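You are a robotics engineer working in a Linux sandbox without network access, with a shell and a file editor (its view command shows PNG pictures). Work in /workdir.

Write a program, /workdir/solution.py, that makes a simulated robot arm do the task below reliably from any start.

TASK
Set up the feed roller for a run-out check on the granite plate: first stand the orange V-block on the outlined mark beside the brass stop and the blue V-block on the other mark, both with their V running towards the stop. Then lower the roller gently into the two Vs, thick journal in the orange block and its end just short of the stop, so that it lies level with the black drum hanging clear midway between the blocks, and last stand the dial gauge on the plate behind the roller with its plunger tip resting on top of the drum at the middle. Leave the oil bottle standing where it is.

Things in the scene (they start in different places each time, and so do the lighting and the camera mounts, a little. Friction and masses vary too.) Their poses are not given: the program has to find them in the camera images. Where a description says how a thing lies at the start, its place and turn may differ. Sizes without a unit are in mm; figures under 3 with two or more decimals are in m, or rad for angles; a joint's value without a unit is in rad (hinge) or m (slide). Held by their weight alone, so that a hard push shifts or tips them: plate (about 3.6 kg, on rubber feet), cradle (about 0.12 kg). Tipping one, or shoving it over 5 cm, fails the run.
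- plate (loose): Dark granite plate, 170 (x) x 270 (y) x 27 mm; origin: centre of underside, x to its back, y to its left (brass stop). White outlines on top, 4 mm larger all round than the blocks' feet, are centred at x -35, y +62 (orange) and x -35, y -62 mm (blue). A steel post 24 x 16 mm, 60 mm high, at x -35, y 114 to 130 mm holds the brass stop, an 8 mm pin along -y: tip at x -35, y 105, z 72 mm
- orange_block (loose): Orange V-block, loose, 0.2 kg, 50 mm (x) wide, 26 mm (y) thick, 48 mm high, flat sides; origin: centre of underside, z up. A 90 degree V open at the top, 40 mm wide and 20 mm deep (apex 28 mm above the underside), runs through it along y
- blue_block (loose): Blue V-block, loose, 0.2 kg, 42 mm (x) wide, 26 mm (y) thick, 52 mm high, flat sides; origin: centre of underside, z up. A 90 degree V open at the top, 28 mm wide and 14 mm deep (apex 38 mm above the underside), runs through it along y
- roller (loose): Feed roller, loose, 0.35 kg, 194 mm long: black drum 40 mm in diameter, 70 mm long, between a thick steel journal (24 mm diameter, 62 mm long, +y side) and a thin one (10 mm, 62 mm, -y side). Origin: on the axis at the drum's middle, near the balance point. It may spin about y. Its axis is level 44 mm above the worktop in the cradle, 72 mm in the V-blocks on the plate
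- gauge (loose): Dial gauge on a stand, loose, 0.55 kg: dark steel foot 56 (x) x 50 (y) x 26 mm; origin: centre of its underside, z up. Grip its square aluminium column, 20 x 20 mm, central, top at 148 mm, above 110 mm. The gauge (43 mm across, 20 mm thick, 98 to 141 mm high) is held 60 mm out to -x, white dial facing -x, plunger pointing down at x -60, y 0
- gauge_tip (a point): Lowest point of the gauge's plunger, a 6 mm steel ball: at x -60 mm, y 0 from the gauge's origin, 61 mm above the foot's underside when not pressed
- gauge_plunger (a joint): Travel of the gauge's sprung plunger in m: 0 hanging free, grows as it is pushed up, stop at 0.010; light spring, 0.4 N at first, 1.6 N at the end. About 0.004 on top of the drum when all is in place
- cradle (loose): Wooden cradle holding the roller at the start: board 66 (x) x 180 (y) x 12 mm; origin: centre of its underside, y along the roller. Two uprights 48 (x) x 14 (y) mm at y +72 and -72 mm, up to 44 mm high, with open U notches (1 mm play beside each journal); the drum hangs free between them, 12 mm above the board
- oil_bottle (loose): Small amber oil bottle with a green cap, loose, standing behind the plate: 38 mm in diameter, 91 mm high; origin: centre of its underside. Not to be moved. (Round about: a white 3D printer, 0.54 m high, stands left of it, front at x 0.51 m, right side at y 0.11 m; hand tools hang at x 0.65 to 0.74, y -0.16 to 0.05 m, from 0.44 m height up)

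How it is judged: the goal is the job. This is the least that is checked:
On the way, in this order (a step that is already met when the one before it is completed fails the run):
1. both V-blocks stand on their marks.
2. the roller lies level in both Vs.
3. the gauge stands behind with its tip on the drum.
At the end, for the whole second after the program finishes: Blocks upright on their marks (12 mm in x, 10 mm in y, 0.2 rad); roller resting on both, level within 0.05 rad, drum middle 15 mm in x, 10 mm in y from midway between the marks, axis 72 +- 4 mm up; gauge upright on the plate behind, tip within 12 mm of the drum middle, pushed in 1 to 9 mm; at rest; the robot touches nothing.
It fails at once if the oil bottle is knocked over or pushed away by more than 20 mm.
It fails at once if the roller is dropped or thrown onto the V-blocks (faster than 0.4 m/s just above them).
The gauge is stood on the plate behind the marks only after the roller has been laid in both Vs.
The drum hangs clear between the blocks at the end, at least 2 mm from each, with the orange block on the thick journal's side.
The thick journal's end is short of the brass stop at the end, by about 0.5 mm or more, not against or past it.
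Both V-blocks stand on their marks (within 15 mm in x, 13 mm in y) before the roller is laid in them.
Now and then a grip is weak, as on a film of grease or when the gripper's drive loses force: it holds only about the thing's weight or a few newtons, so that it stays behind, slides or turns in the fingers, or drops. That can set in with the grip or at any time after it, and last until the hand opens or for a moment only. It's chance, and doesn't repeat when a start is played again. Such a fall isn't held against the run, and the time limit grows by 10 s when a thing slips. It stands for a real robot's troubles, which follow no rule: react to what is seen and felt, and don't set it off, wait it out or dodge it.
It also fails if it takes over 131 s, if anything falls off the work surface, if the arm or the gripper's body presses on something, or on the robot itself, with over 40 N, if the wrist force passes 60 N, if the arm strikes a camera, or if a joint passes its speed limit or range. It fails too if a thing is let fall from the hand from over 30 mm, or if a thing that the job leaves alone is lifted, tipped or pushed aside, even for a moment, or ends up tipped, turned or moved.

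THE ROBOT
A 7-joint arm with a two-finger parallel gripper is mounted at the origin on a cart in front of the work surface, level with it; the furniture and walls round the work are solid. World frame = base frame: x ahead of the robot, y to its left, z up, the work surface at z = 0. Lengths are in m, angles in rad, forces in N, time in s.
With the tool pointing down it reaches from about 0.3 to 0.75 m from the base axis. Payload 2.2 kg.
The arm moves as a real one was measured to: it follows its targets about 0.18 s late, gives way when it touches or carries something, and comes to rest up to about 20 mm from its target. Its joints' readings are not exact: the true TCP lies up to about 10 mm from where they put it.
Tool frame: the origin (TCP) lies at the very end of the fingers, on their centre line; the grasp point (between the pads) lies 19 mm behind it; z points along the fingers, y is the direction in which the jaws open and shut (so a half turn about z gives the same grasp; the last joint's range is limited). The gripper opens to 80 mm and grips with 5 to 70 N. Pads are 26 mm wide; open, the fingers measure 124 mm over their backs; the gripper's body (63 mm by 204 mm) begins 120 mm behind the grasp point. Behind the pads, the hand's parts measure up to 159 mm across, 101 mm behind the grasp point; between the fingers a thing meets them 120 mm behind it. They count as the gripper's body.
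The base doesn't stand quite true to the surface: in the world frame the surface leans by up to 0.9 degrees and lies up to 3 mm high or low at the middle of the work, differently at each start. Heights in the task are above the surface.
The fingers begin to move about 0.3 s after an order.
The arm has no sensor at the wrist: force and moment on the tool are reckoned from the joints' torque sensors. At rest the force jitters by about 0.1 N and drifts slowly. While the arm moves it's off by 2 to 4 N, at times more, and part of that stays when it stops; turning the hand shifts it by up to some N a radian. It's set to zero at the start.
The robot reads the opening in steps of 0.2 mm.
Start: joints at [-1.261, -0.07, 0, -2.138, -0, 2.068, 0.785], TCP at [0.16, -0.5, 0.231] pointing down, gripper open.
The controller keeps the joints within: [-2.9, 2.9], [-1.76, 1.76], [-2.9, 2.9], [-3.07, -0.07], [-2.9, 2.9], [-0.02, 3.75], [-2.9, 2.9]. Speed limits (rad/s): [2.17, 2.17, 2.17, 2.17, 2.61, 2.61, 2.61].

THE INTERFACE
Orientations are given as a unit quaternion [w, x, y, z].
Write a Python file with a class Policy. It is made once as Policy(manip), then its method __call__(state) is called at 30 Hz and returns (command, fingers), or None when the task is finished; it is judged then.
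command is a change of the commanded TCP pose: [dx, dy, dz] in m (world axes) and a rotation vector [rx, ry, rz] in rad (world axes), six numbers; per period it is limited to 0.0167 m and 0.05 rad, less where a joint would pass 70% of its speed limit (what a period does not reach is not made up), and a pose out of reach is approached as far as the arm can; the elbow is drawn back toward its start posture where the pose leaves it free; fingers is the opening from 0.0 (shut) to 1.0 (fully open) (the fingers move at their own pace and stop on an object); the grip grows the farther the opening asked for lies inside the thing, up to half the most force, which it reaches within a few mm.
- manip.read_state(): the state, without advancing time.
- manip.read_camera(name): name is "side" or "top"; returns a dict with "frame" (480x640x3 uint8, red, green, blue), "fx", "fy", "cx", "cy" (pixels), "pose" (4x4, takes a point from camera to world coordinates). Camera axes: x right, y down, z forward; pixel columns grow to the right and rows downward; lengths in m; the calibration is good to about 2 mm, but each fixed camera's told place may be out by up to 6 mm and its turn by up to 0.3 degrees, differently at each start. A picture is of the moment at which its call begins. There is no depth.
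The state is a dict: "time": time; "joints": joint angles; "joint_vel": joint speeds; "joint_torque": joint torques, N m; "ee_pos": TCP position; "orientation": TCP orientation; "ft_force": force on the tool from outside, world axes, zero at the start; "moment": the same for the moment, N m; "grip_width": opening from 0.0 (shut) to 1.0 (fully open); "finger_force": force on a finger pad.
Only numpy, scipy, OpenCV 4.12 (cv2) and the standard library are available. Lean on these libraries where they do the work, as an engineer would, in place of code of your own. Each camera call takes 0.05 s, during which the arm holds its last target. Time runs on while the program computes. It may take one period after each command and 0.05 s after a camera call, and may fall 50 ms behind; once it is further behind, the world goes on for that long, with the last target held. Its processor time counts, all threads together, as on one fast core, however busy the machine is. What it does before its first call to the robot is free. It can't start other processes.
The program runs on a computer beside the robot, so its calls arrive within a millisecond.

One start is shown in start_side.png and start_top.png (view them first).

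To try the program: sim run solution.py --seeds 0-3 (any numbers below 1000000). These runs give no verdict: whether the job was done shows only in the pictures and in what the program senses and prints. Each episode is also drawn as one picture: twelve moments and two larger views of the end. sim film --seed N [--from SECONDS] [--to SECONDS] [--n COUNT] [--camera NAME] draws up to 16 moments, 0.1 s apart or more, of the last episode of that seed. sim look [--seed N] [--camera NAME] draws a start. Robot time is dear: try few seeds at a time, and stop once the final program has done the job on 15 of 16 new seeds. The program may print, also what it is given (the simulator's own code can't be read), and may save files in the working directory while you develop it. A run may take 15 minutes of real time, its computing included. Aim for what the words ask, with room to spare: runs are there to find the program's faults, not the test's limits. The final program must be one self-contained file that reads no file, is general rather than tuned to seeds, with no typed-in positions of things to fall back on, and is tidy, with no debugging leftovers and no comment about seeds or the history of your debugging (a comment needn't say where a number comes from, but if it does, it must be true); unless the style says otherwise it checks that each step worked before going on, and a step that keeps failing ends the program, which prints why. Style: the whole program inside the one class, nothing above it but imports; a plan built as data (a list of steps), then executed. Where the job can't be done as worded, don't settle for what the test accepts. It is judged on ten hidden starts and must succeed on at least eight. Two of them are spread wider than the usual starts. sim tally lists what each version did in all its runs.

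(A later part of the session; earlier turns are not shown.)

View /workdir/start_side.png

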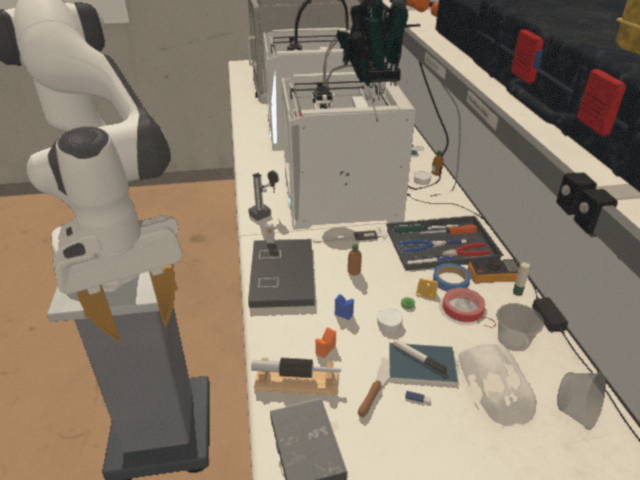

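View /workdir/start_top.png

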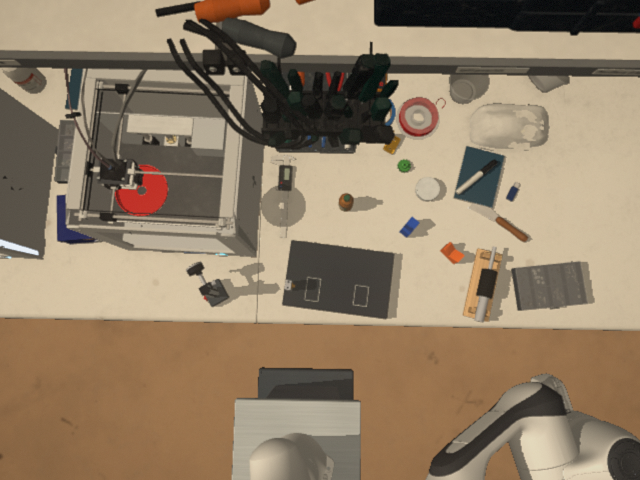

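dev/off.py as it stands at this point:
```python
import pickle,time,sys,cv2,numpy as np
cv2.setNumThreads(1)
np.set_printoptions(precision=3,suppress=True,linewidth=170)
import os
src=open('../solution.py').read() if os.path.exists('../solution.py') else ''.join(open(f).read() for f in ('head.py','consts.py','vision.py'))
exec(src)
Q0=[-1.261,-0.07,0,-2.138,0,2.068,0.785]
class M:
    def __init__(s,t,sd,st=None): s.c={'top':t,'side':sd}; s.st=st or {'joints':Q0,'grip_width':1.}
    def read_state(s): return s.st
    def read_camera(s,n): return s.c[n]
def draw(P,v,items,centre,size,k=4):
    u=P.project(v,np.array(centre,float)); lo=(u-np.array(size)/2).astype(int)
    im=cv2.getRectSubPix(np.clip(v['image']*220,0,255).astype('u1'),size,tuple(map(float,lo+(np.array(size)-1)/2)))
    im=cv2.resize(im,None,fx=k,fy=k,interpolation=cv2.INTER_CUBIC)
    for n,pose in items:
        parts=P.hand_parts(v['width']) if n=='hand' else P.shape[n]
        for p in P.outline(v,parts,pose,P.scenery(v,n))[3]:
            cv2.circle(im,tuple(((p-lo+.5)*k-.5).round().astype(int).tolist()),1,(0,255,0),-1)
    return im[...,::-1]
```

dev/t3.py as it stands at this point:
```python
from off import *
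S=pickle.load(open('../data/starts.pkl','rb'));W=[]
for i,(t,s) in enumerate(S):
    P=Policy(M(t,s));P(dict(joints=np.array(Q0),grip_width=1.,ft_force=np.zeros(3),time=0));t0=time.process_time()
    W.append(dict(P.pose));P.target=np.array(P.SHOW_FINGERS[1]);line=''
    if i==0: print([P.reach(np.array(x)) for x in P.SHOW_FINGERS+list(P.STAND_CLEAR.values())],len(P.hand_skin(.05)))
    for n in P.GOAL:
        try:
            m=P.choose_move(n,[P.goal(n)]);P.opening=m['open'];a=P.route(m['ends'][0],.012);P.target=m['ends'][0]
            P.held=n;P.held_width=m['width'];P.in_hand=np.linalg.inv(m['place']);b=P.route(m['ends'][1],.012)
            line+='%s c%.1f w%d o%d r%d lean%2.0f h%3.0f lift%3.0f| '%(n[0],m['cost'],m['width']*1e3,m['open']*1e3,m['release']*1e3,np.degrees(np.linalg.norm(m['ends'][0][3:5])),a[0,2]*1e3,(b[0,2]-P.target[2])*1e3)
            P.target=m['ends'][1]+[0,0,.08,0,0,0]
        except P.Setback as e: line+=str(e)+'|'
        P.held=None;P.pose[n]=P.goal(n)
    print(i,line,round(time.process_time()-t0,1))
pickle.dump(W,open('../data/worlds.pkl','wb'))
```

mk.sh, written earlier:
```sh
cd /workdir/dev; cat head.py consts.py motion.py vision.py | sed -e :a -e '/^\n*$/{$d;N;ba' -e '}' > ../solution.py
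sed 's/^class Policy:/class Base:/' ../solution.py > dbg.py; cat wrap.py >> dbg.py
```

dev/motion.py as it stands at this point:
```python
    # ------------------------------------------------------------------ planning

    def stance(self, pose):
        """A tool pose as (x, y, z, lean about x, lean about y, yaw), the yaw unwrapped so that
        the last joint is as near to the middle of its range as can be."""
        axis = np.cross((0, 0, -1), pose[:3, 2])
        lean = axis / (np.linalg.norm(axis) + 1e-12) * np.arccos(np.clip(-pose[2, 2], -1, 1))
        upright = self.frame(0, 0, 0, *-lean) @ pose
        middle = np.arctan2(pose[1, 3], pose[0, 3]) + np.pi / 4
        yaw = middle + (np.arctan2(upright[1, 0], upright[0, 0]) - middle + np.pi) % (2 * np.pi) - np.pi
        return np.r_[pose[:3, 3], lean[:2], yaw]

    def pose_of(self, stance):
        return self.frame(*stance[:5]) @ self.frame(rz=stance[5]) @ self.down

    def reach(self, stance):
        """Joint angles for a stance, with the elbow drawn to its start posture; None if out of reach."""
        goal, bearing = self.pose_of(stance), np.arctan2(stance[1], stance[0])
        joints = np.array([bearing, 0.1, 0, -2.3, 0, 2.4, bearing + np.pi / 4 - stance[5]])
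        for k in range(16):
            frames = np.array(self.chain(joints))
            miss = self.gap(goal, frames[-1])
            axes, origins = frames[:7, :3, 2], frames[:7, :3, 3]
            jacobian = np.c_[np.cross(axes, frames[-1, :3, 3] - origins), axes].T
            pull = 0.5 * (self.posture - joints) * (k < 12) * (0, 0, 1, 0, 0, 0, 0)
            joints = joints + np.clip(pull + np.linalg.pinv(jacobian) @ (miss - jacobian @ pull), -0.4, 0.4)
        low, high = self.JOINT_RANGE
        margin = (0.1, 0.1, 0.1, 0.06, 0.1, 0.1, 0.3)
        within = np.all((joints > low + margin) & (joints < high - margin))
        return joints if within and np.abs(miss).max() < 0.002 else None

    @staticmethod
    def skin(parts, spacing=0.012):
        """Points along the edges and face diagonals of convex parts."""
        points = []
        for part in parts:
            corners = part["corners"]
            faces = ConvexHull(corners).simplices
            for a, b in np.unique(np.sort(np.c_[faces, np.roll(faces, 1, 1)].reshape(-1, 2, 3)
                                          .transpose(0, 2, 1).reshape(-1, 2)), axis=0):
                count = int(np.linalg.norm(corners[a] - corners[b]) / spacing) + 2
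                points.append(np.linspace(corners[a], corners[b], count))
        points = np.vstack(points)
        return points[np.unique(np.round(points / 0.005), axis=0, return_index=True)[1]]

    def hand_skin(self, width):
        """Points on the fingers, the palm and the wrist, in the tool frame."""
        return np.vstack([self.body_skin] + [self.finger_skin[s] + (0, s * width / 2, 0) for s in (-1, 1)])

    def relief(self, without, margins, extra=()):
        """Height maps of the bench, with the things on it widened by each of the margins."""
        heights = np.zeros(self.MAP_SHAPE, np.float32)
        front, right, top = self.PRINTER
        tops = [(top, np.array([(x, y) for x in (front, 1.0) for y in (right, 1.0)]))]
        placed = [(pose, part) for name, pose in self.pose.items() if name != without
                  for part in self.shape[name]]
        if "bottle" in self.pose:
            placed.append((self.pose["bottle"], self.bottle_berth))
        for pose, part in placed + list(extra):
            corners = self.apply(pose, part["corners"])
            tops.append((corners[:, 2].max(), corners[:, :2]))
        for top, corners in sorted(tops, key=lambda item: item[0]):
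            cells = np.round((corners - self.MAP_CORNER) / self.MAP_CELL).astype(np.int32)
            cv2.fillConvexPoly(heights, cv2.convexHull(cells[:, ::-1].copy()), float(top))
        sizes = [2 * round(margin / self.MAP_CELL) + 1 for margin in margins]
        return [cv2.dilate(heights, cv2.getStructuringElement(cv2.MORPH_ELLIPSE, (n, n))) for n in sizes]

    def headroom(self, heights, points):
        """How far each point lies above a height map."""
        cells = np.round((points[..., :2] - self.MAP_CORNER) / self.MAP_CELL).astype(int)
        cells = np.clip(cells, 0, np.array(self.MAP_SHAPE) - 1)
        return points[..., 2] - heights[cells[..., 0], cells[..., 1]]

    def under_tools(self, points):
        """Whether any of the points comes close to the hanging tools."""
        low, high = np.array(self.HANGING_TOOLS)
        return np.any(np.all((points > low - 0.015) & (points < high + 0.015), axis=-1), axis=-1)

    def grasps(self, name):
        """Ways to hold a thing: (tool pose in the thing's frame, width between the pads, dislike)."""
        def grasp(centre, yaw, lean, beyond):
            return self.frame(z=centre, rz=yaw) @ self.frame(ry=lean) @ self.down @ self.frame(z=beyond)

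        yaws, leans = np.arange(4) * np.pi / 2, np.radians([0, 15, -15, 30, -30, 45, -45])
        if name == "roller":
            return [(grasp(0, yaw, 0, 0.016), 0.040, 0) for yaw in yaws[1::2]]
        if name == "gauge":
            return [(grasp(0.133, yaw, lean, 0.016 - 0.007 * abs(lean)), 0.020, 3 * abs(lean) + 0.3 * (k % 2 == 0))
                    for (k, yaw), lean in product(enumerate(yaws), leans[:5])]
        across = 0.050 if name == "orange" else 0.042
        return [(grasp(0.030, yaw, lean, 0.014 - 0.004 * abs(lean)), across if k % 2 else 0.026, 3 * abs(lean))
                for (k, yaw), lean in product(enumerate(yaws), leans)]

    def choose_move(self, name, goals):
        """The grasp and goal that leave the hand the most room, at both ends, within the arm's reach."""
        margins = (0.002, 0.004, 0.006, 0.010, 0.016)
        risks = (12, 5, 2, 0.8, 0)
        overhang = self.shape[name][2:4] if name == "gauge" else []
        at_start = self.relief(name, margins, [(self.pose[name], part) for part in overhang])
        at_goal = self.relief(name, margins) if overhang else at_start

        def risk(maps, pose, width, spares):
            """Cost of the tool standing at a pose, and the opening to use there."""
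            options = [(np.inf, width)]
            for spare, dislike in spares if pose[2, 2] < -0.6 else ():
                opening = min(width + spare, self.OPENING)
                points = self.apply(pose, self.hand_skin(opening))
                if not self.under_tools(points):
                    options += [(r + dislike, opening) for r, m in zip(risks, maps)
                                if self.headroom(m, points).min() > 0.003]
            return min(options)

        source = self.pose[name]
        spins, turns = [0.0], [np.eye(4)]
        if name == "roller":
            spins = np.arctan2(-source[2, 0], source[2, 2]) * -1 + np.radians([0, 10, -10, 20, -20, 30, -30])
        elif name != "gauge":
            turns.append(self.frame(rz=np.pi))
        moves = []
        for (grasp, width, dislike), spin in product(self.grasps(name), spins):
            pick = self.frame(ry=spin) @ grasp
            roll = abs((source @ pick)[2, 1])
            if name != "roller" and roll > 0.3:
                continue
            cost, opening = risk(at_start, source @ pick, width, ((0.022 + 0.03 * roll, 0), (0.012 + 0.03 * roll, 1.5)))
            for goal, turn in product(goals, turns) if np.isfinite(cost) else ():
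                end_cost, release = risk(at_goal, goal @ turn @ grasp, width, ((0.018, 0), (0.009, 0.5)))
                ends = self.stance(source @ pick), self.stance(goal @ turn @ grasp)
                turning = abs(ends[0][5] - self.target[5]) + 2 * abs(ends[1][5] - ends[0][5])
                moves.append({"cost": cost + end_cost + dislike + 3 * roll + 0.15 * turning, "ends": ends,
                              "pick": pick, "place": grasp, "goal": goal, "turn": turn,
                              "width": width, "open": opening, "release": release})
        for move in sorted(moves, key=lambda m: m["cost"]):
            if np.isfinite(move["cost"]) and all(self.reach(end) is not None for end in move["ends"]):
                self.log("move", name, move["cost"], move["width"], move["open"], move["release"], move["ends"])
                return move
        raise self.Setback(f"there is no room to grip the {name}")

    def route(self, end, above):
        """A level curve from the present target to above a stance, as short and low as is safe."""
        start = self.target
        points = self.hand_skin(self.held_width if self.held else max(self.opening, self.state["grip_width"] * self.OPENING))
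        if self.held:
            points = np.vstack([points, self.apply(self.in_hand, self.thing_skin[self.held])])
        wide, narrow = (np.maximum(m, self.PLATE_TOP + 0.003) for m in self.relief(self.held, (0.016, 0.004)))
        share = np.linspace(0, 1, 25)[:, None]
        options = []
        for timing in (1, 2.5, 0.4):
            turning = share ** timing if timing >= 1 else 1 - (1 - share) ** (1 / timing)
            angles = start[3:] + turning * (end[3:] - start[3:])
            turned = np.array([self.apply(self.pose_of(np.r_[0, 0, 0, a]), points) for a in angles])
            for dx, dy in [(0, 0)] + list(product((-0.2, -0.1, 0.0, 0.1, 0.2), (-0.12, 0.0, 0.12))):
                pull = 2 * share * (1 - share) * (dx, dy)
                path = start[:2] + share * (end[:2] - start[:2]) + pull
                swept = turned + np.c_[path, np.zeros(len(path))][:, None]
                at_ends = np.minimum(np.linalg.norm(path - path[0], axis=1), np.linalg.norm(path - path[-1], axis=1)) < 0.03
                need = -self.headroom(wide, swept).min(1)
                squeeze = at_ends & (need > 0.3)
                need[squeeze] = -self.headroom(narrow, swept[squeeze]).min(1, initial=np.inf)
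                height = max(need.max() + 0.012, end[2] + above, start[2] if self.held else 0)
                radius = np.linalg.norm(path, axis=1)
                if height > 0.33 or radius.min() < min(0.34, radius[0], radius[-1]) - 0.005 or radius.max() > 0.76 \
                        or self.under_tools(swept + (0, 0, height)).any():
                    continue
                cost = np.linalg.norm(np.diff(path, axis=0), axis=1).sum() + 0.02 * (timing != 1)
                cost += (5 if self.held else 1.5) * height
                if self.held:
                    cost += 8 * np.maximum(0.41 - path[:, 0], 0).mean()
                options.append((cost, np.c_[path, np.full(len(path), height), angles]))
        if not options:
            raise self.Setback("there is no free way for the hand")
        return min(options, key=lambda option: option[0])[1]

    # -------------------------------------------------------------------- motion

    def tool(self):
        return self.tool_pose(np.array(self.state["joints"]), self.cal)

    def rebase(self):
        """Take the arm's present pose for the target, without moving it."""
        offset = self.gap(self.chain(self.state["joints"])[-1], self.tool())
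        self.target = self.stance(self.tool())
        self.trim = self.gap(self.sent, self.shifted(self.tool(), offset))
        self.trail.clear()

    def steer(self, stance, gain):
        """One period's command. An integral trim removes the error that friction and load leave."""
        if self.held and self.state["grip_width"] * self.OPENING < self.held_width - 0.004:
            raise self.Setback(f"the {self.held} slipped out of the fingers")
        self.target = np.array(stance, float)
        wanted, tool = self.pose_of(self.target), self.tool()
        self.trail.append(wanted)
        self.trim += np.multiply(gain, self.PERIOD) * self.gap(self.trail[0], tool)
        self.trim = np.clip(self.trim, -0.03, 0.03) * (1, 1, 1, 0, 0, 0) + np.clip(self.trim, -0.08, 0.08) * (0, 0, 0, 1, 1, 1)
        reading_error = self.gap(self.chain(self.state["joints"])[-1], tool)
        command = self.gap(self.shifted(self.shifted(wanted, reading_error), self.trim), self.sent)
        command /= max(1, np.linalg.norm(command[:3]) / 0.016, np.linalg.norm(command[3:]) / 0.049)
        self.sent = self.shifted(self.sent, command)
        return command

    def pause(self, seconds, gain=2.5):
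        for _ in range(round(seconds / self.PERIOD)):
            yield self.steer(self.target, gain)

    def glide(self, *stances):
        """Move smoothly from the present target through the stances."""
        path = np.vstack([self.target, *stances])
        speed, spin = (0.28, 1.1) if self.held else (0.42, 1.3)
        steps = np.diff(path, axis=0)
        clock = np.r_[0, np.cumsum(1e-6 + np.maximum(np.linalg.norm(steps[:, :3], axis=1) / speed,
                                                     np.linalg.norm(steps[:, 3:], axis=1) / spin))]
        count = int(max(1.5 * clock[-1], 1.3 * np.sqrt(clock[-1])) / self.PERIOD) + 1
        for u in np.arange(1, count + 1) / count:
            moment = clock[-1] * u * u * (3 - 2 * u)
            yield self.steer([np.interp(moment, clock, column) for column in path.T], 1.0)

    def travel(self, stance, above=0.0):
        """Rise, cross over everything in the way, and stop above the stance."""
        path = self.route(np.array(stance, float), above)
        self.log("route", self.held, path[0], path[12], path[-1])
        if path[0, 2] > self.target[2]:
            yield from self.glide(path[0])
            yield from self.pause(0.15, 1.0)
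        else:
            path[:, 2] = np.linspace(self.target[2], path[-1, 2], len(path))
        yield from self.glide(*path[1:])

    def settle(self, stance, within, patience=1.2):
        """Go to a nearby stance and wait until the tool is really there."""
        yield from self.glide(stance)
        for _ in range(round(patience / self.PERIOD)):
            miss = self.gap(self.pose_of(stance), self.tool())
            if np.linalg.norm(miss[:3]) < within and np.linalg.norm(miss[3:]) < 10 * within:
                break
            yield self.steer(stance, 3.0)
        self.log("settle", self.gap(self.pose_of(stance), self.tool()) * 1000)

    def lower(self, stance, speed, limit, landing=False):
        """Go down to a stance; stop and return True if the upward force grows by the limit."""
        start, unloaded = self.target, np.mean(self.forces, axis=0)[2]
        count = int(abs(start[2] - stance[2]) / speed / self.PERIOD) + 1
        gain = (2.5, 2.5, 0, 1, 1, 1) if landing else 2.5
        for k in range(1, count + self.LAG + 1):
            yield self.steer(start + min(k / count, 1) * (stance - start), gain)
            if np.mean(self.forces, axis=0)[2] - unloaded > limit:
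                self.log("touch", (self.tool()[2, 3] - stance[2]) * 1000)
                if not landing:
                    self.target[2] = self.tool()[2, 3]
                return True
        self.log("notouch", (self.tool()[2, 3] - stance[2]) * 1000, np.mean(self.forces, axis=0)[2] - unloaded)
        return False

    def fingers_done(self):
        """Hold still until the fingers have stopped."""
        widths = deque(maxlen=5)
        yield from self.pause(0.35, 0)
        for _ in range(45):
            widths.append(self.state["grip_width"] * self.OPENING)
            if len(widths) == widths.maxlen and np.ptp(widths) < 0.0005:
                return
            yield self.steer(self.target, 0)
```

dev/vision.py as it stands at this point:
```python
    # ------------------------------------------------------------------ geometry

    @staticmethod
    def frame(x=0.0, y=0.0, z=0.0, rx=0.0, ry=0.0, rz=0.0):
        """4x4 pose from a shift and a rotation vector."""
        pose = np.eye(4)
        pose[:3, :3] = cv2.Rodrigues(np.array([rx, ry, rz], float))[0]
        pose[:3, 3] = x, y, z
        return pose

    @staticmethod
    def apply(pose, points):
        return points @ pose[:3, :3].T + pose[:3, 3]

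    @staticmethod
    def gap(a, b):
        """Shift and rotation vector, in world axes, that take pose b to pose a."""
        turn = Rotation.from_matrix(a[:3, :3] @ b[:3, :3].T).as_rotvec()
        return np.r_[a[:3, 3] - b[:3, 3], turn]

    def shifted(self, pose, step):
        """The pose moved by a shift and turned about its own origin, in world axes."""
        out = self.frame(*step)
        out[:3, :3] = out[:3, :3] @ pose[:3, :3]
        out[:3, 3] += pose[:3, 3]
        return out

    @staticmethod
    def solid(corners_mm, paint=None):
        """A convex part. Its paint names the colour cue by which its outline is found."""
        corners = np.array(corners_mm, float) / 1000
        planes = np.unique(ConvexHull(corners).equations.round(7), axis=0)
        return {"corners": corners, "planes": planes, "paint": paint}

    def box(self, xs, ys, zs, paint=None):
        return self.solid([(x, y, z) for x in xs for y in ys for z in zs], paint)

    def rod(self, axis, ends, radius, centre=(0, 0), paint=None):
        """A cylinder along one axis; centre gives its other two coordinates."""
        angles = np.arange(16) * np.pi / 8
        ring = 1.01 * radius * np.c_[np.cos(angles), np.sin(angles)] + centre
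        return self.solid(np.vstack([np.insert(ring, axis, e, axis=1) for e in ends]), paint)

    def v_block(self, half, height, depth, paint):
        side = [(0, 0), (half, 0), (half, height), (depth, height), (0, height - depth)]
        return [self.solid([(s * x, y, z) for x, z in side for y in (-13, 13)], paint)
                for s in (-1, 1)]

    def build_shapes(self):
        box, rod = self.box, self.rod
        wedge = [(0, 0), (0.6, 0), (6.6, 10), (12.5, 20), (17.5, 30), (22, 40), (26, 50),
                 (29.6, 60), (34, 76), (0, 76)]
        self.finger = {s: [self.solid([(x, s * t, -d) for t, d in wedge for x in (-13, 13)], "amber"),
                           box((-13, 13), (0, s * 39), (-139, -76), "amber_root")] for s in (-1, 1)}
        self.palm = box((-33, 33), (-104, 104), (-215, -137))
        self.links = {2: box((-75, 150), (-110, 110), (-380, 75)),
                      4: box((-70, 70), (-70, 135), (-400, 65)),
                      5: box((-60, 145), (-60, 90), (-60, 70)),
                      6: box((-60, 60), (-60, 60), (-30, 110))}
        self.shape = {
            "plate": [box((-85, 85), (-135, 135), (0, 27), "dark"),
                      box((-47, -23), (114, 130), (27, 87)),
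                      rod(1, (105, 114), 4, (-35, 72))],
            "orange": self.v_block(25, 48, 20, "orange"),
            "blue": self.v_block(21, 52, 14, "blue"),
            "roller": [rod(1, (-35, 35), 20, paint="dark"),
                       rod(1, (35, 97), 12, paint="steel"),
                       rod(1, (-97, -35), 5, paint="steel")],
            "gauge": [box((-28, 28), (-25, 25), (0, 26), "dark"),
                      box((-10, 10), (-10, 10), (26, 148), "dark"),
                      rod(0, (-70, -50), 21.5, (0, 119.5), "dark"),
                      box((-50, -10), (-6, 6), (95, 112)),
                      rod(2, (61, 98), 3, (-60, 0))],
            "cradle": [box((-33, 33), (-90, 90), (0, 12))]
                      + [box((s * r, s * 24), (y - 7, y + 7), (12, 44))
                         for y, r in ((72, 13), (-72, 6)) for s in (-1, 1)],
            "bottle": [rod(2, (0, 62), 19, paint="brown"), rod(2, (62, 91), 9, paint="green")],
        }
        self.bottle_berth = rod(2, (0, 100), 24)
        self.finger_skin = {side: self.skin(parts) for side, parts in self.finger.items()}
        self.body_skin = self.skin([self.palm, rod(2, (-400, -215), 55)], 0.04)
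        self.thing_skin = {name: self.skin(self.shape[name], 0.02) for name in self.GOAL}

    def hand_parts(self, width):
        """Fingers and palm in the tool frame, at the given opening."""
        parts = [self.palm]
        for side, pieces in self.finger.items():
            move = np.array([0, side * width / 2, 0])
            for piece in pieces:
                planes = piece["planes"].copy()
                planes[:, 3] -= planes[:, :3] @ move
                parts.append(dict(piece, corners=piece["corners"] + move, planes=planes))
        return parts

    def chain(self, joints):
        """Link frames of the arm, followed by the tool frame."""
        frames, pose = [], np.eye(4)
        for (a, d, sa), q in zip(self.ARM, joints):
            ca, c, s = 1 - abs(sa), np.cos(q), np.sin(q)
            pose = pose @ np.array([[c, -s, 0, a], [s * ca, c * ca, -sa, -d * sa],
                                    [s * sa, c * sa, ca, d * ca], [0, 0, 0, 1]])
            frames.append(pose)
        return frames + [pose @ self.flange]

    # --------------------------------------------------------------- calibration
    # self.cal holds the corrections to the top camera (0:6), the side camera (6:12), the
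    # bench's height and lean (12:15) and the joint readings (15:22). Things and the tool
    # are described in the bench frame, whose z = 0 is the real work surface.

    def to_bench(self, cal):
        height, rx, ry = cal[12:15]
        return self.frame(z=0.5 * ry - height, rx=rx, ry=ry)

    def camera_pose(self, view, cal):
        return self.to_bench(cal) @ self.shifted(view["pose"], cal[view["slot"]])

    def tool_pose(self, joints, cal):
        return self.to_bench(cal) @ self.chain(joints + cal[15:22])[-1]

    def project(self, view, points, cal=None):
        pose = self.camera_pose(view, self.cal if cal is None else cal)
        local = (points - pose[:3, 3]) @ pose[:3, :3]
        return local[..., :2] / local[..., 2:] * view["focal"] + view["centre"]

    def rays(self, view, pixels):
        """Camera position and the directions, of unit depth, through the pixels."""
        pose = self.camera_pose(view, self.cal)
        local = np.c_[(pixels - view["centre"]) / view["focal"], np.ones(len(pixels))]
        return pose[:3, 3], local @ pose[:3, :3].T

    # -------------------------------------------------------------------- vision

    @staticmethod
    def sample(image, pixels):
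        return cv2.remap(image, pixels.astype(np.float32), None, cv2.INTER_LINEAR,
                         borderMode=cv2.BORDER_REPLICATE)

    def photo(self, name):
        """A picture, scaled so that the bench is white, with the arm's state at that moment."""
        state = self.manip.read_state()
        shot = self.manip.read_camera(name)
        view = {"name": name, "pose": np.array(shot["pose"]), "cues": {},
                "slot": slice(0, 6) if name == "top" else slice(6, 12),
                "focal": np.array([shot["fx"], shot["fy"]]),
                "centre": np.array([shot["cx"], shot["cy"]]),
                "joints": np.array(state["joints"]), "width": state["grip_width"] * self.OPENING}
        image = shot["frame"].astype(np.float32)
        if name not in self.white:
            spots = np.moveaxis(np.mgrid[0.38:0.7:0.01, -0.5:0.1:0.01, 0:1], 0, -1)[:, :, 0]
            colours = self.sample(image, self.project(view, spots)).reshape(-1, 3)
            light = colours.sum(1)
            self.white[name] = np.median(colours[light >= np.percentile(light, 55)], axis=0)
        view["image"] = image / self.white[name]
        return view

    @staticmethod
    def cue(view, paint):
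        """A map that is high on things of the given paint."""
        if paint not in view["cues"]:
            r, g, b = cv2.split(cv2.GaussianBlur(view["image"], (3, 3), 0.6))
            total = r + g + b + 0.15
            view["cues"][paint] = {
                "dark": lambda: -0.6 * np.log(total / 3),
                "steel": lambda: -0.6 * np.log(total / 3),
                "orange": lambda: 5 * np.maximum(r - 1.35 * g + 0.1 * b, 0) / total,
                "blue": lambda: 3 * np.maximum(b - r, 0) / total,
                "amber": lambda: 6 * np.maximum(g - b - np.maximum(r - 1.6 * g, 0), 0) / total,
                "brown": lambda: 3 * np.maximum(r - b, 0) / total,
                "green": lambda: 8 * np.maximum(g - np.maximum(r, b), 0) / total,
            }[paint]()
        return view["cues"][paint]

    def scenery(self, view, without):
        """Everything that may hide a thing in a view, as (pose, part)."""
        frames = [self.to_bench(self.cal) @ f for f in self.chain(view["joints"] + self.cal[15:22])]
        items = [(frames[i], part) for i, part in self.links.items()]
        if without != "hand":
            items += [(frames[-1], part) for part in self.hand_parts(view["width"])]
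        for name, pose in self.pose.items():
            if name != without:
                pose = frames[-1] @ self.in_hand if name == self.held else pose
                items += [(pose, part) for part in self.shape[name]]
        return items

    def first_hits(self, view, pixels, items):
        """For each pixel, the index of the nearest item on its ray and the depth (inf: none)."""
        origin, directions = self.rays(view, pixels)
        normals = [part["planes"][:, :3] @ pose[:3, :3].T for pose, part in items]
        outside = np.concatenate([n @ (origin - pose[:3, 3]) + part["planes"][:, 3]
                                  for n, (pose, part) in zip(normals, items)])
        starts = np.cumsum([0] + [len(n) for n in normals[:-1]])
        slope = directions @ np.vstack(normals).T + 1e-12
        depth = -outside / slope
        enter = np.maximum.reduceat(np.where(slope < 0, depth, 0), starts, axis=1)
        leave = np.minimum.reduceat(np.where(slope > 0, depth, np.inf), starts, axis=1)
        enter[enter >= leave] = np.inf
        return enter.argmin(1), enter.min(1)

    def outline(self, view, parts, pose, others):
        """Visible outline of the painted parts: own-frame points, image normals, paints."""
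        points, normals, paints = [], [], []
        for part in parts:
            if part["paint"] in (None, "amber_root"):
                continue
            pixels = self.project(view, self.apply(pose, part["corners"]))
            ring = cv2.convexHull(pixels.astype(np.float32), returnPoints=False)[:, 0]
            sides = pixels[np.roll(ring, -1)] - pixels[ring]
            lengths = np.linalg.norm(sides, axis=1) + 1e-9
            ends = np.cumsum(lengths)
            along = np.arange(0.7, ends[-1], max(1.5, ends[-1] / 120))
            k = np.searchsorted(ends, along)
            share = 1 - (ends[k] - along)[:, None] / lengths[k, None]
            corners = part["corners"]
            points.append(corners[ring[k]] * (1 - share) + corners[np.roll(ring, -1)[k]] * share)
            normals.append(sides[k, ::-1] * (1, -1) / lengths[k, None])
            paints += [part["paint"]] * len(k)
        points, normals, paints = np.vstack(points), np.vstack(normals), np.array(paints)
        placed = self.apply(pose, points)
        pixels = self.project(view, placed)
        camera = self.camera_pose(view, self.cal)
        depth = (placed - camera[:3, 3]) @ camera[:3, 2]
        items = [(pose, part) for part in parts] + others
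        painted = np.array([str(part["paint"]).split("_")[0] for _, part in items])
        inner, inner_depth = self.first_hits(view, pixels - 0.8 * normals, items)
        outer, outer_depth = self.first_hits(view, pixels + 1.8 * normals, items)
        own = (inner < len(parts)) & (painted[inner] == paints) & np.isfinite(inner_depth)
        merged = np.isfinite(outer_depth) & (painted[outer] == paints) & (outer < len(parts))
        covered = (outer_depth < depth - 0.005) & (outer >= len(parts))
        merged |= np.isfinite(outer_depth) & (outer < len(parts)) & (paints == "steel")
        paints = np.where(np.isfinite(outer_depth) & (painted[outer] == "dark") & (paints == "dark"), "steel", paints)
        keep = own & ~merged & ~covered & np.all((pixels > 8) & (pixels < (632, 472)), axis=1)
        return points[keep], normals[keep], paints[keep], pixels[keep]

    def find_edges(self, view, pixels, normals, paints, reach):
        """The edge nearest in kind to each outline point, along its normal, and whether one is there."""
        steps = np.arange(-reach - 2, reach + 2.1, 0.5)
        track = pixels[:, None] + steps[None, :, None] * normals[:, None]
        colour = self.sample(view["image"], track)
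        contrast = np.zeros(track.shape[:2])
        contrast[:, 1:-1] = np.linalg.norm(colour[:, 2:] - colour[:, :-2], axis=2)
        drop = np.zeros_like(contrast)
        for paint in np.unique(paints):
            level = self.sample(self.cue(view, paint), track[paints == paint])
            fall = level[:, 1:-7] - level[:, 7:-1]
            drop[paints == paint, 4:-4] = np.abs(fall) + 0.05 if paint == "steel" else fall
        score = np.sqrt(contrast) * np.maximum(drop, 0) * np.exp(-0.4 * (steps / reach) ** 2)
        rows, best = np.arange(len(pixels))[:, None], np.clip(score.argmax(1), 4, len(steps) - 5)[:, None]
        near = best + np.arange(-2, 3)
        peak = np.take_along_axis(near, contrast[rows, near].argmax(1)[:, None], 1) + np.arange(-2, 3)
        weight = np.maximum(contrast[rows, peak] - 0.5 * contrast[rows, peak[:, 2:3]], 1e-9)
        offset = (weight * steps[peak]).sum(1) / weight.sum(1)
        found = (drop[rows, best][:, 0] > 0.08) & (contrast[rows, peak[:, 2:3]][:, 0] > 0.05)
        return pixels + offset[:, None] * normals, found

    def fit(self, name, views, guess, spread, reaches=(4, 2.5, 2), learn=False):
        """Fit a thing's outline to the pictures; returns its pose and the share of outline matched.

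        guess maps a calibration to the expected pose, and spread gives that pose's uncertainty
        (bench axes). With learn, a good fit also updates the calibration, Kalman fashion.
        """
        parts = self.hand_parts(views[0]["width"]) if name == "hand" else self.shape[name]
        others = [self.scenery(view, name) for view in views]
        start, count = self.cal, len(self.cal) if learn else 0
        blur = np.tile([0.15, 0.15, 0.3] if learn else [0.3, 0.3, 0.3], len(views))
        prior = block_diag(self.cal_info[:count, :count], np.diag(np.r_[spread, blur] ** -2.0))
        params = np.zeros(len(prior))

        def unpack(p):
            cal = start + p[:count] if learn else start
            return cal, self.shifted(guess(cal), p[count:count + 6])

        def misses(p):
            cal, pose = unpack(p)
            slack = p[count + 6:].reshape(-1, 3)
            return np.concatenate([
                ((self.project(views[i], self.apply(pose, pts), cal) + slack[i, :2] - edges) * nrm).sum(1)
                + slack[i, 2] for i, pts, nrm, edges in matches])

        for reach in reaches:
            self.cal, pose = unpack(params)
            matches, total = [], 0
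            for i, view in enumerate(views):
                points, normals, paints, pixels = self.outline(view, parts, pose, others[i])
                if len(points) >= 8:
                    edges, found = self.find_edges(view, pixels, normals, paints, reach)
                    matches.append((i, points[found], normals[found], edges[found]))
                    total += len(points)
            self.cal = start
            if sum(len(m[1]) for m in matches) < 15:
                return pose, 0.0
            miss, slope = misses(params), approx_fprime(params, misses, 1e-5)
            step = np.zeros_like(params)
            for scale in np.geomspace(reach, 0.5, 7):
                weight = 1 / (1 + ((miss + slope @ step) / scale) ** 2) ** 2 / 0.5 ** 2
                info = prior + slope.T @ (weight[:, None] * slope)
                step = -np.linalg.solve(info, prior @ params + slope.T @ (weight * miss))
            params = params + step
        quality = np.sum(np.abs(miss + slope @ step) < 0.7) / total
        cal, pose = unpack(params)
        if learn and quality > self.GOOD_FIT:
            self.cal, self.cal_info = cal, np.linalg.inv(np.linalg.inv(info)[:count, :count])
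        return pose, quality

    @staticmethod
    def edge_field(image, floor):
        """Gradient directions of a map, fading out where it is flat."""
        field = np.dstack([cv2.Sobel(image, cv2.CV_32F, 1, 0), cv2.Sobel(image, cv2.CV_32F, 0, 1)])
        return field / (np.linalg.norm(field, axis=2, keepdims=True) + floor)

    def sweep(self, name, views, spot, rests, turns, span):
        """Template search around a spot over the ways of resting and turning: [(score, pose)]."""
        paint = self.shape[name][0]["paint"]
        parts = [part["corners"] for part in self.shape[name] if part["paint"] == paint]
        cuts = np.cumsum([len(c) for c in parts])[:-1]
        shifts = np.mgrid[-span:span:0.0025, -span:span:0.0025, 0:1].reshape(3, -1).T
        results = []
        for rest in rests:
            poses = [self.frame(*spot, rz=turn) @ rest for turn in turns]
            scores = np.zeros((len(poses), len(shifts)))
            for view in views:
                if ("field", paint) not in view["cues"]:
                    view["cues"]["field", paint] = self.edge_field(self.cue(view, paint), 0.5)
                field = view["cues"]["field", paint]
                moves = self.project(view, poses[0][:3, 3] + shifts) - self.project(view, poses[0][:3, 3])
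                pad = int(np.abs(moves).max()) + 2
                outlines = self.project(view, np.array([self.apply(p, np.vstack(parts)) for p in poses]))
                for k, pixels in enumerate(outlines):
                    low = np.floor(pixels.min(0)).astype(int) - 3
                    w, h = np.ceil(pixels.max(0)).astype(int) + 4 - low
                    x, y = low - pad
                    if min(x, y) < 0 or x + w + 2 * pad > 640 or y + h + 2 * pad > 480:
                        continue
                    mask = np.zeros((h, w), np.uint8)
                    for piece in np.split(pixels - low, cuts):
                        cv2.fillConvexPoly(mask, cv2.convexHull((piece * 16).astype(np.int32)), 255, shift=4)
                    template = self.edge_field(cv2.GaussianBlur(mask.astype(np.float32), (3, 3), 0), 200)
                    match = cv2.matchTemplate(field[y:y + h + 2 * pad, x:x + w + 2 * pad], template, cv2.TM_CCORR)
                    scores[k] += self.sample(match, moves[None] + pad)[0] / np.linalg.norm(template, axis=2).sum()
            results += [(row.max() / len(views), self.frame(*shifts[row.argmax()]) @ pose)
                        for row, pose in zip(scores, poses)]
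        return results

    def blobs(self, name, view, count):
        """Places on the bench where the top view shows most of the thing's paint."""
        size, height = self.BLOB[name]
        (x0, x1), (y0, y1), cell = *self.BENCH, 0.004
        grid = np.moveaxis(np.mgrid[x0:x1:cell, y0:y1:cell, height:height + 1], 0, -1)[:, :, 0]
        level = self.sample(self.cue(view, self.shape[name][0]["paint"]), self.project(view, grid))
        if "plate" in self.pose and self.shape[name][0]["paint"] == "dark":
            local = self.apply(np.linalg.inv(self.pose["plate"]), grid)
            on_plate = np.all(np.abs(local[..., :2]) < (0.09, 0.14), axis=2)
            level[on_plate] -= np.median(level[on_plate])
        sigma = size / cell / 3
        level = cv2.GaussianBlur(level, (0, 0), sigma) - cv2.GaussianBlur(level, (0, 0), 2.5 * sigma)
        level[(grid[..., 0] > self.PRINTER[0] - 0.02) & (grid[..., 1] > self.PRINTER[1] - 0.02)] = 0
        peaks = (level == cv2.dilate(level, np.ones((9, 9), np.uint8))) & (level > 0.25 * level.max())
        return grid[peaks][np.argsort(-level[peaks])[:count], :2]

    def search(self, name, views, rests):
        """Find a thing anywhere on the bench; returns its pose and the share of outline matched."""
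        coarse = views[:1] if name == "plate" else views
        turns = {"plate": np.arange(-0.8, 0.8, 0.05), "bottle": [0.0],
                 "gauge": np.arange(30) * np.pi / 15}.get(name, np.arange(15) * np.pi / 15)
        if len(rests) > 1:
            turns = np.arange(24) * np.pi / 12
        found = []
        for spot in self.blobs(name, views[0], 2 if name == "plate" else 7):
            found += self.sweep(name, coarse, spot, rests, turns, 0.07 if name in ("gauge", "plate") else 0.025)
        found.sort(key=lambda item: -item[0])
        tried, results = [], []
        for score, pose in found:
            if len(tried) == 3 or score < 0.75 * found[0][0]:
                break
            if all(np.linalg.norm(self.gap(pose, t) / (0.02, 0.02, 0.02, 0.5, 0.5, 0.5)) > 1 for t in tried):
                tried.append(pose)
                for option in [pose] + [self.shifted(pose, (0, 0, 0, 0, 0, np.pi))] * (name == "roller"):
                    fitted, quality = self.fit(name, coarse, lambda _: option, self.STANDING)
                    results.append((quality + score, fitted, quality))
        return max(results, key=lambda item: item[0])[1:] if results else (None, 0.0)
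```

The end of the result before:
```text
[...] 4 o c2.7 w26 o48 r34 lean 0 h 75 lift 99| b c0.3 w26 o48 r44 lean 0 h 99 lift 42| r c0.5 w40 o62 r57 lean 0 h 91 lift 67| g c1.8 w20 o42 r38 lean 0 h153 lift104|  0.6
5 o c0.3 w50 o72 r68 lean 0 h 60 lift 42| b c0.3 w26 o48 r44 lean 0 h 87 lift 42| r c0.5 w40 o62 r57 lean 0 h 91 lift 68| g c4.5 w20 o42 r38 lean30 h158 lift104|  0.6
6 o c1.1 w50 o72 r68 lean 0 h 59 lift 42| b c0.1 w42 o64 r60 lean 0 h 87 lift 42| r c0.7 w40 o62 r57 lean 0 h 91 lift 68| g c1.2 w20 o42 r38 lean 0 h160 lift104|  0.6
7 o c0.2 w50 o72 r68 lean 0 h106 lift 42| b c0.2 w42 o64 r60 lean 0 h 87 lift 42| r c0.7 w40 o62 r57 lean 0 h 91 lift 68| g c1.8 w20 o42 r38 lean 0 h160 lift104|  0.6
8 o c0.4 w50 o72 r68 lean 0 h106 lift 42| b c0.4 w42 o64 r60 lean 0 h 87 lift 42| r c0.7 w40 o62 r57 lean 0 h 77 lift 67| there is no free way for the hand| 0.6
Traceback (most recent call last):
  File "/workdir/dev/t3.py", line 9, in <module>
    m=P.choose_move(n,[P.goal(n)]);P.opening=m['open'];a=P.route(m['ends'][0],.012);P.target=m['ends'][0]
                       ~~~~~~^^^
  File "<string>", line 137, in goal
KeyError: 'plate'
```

```bash
cd /workdir/dev; cat > t4.py <<'E'
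from off import *
S=pickle.load(open('../data/starts.pkl','rb'))
P=Policy(M(*S[9]));V=P.photos();print(P.blobs('plate',V[0],5))
P=Policy(M(*S[8]));P(dict(joints=np.array(Q0),grip_width=1.,ft_force=np.zeros(3),time=0));P.log=print
for n in ('orange','blue','roller'):P.pose[n]=P.goal(n)
P.target=np.array([.48,-.12,.17,0,0,1.5])
m=P.choose_move('gauge',[P.goal('gauge')])
E
python3 t4.py
```

```text
[[ 0.836  0.004]
 [ 0.76  -0.472]
 [ 0.452 -0.08 ]
 [ 0.476 -0.476]
 [ 0.448 -0.66 ]]
move gauge 2.2496679211372155 0.02 0.04210331312866239 0.038 (array([ 0.457,  0.254,  0.119, -0.025, -0.258,  3.058]), array([ 0.544, -0.122,  0.146, -0.261, -0.022,  1.657]))
```

```bash
cd /workdir/dev; python3 - <<'E'
s=open('motion.py').read()
a=s.index('    def route(');b=s.index('    # -------------------------------------------------------------------- motion')
s=s[:a]+'''    def route(self, end, above):
        """A level curve from the present target to above a stance, as short and low as is safe."""
        start = self.target
        points = self.hand_skin(max(self.opening, self.state["grip_width"] * self.OPENING))
        if self.held:
            points = np.vstack([points, self.apply(self.in_hand, self.thing_skin[self.held])])
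        wide, close, tight = (np.maximum(heights, self.PLATE_TOP + 0.003)
                              for heights in self.relief(self.held, (0.018, 0.008, 0.002)))
        share = np.linspace(0, 1, 31)[:, None]
        lowest = max(end[2] + above, start[2] if self.held else 0)
        for midway, at_ends in ((wide, close), (close, tight)):
            options = []
            for first, last in ((0, 1), (0, 0.45), (0.55, 1), (0.25, 0.7)):
                u = np.clip((share - first) / (last - first), 0, 1)
                angles = start[3:] + (u + u * u * (3 - 2 * u)) / 2 * (end[3:] - start[3:])
                turned = np.array([self.apply(self.pose_of(np.r_[0, 0, 0, a]), points) for a in angles])
                for pull in [(dx, 0) for dx in (0, -0.08, 0.08, -0.18, 0.18, 0.3)] + [(0, -0.14), (0, 0.14)]:
                    path = start[:2] + share * (end[:2] - start[:2]) + 2 * share * (1 - share) * pull
                    swept = turned + np.c_[path, np.zeros(len(path))][:, None]
                    near = np.linalg.norm(path[:, None] - path[[0, -1]], axis=2).min(1) < 0.04
                    need = -min(self.headroom(at_ends, swept[near]).min(),
                                self.headroom(midway, swept[~near]).min(initial=1))
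                    height, radius = max(need + 0.012, lowest), np.linalg.norm(path, axis=1)
                    if (height > 0.33 or radius.min() < min(0.34, radius[0], radius[-1]) - 0.005
                            or radius.max() > 0.78 or self.under_tools(swept + (0, 0, height)).any()):
                        continue
                    cost = np.linalg.norm(np.diff(path, axis=0), axis=1).sum() + 0.15 * (1 - last + first)
                    cost += 1.5 * height
                    if self.held:
                        cost += 4 * height + 8 * np.maximum(0.41 - path[:, 0], 0).mean()
                    options.append((cost, np.c_[path, np.full(len(path), height), angles]))
            if options:
                return min(options, key=lambda option: option[0])[1]
        raise self.Setback("there is no free way for the hand")

'''+s[b:]
s=s.replace("np.arctan2(-source[2, 0], source[2, 2]) * -1 +","np.arctan2(source[2, 0], source[2, 2]) +")
s=s.replace('''        return np.any(np.all((points > low - 0.015) & (points < high + 0.015), axis=-1), axis=-1)''','''        points = points[points[..., 2] > low[2] - 0.015]
        return np.all((points > low - 0.015) & (points < high + 0.015), axis=1).any()''').replace("(0, 0, height)).any()):","(0, 0, height))):")
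open('motion.py','w').write(s)
s=open('vision.py').read()
s=s.replace('''        peaks = (level ==''','''        if name != "bottle":
            level[np.linalg.norm(grid, axis=2) > 0.78] = 0
        peaks = (level ==''').replace('2 if name == "plate" else 7','3 if name == "plate" else 7')
open('vision.py','w').write(s)
E
sh mk.sh; OMP_NUM_THREADS=1 python3 t3.py
```

```text
[array([-0.679, -0.114, -0.   , -2.498,  0.03 ,  2.918,  0.758]), array([-0.073, -0.408, -0.016, -2.827,  0.228,  2.963,  0.483]), array([ 0.738, -0.317,  0.   , -2.374,  0.   ,  2.057,  1.523]), array([-1.19 , -0.052,  0.   , -2.041,  0.   ,  1.989,  0.795])] 573
0 o c0.3 w50 o72 r68 lean 0 h 59 lift 42| b c0.3 w26 o48 r44 lean 0 h 99 lift 87| r c0.5 w40 o62 r57 lean 0 h 91 lift 68| g c1.3 w20 o42 r38 lean 0 h129 lift 43|  0.5
1 o c0.3 w50 o72 r68 lean 0 h 53 lift 42| b c0.1 w42 o64 r60 lean 0 h 64 lift 42| r c0.7 w40 o62 r57 lean 0 h 75 lift 68| g c1.5 w20 o42 r38 lean 0 h160 lift104|  0.5
2 o c0.4 w50 o72 r68 lean 0 h 60 lift 42| b c0.4 w26 o48 r44 lean 0 h 64 lift 42| r c0.4 w40 o62 r57 lean 0 h 91 lift 67| g c1.5 w20 o42 r38 lean 0 h160 lift104|  0.5
3 o c3.1 w26 o48 r34 lean 0 h114 lift 99| b c0.7 w42 o64 r60 lean 0 h 96 lift 42| r c0.7 w40 o62 r57 lean 0 h 91 lift137| g c1.1 w20 o42 r38 lean 0 h129 lift 43|  0.5
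4 o c2.7 w26 o48 r34 lean 0 h 77 lift 99| b c0.3 w26 o48 r44 lean 0 h 96 lift 42| r c0.5 w40 o62 r57 lean 0 h100 lift136| g c1.8 w20 o42 r38 lean 0 h153 lift 43|  0.5
5 o c0.3 w50 o72 r68 lean 0 h 60 lift 42| b c0.3 w26 o48 r44 lean 0 h 87 lift 42| r c0.5 w40 o62 r57 lean 0 h 91 lift 68| g c4.5 w20 o42 r38 lean30 h156 lift104|  0.6
6 o c1.1 w50 o72 r68 lean 0 h 60 lift 83| b c0.1 w42 o64 r60 lean 0 h 64 lift 42| r c0.7 w40 o62 r57 lean 0 h 76 lift 68| g c1.2 w20 o42 r38 lean 0 h160 lift104|  0.5
7 o c0.2 w50 o72 r68 lean 0 h 97 lift 42| b c0.2 w42 o64 r60 lean 0 h 42 lift 42| r c0.7 w40 o62 r57 lean 0 h 76 lift 68| g c1.8 w20 o42 r38 lean 0 h160 lift104|  0.5
8 o c0.4 w50 o72 r68 lean 0 h106 lift 42| b c0.4 w42 o64 r60 lean 0 h 64 lift 42| r c0.7 w40 o62 r57 lean 0 h 77 lift 67| there is no free way for the hand| 0.5
9 o c0.4 w50 o72 r68 lean 0 h 60 lift 42| b c0.5 w26 o48 r44 lean 0 h 64 lift 42| r c0.5 w40 o62 r57 lean 0 h 91 lift 68| g c1.5 w20 o42 r38 lean 0 h160 lift104|  0.5
10 o c0.5 w50 o72 r68 lean 0 h 64 lift 42| b c0.1 w42 o64 r60 lean 0 h 64 lift 42| r c0.7 w40 o62 r57 lean 0 h 76 lift 68| g c1.3 w20 o42 r38 lean 0 h153 lift104|  0.5
11 o c0.4 w50 o72 r68 lean 0 h 60 lift 42| b c0.4 w42 o64 r60 lean 0 h 99 lift 99| r c0.7 w40 o62 r57 lean 0 h160 lift133| g c1.3 w20 o42 r38 lean 0 h129 lift 43|  0.5
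12 o c1.1 w50 o72 r68 lean 0 h 98 lift 83| b c0.3 w42 o64 r60 lean 0 h 64 lift 42| r c5.3 w40 o62 r57 lean20 h163 lift140| g c1.4 w20 o42 r38 lean 0 h129 lift 43|  0.5
13 o c0.3 w50 o72 r68 lean 0 h 62 lift 42| b c0.4 w26 o48 r44 lean 0 h 42 lift 42| r c0.4 w40 o62 r57 lean 0 h 91 lift 67| g c2.0 w20 o42 r38 lean 0 h160 lift104|  0.5
14 o c1.0 w50 o72 r68 lean15 h117 lift 98| b c0.7 w42 o64 r60 lean 0 h100 lift 99| r c0.6 w40 o62 r57 lean 0 h 91 lift136| g c0.6 w20 o42 r38 lean 0 h153 lift 43|  0.5
15 o c0.4 w50 o72 r68 lean 0 h 63 lift 42| b c1.4 w42 o64 r60 lean15 h 98 lift 87| r c0.8 w40 o62 r57 lean 0 h 80 lift 68| g c1.0 w20 o42 r38 lean 0 h160 lift 43|  0.5
16 o c0.4 w50 o72 r68 lean 0 h 60 lift 46| b c0.4 w26 o48 r44 lean 0 h 99 lift 87| r c0.4 w40 o62 r57 lean 0 h 91 lift 71| g c0.6 w20 o42 r38 lean 0 h160 lift 91|  0.5
17 o c0.2 w50 o72 r68 lean 0 h 80 lift 77| b c0.2 w42 o64 r60 lean 0 h 87 lift 42| r c0.7 w40 o62 r57 lean 0 h 91 lift 67| there is no free way for the hand| 0.5
18 o c3.8 w26 o48 r34 lean 0 h156 lift153| b c0.2 w26 o48 r44 lean 0 h 99 lift 87| r c0.4 w40 o62 r57 lean 0 h160 lift137| g c1.6 w20 o42 r38 lean 0 h129 lift 43|  0.4
19 o c0.3 w50 o72 r68 lean 0 h107 lift 99| b c0.0 w42 o64 r60 lean 0 h 87 lift 42| r c0.6 w40 o62 r57 lean 0 h 76 lift 68| g c1.1 w20 o42 r38 lean 0 h129 lift 56|  0.4
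20 o c0.3 w50 o72 r68 lean 0 h 60 lift 42| b c0.3 w42 o64 r60 lean 0 h 64 lift 42| r c0.7 w40 o62 r57 lean 0 h 76 lift 68| there is no free way for the hand| 0.5
21 o c0.2 w50 o72 r68 lean 0 h 97 lift 42| b c0.3 w26 o48 r44 lean 0 h 87 lift 42| r c0.5 w40 o62 r57 lean 0 h 91 lift 68| there is no free way for the hand| 0.5
22 o c0.4 w50 o72 r68 lean 0 h 64 lift 42| b c0.6 w42 o64 r60 lean 0 h 99 lift 99| r c0.4 w40 o62 r57 lean 0 h 76 lift 67| g c1.8 w20 o42 r38 lean15 h166 lift 43|  0.4
23 o c0.3 w50 o72 r68 lean 0 h 60 lift 42| b c0.7 w42 o64 r60 lean 0 h 99 lift 99| r c0.7 w40 o62 r57 lean 0 h 91 lift137| g c0.6 w20 o42 r38 lean 0 h153 lift 43|  0.4
```

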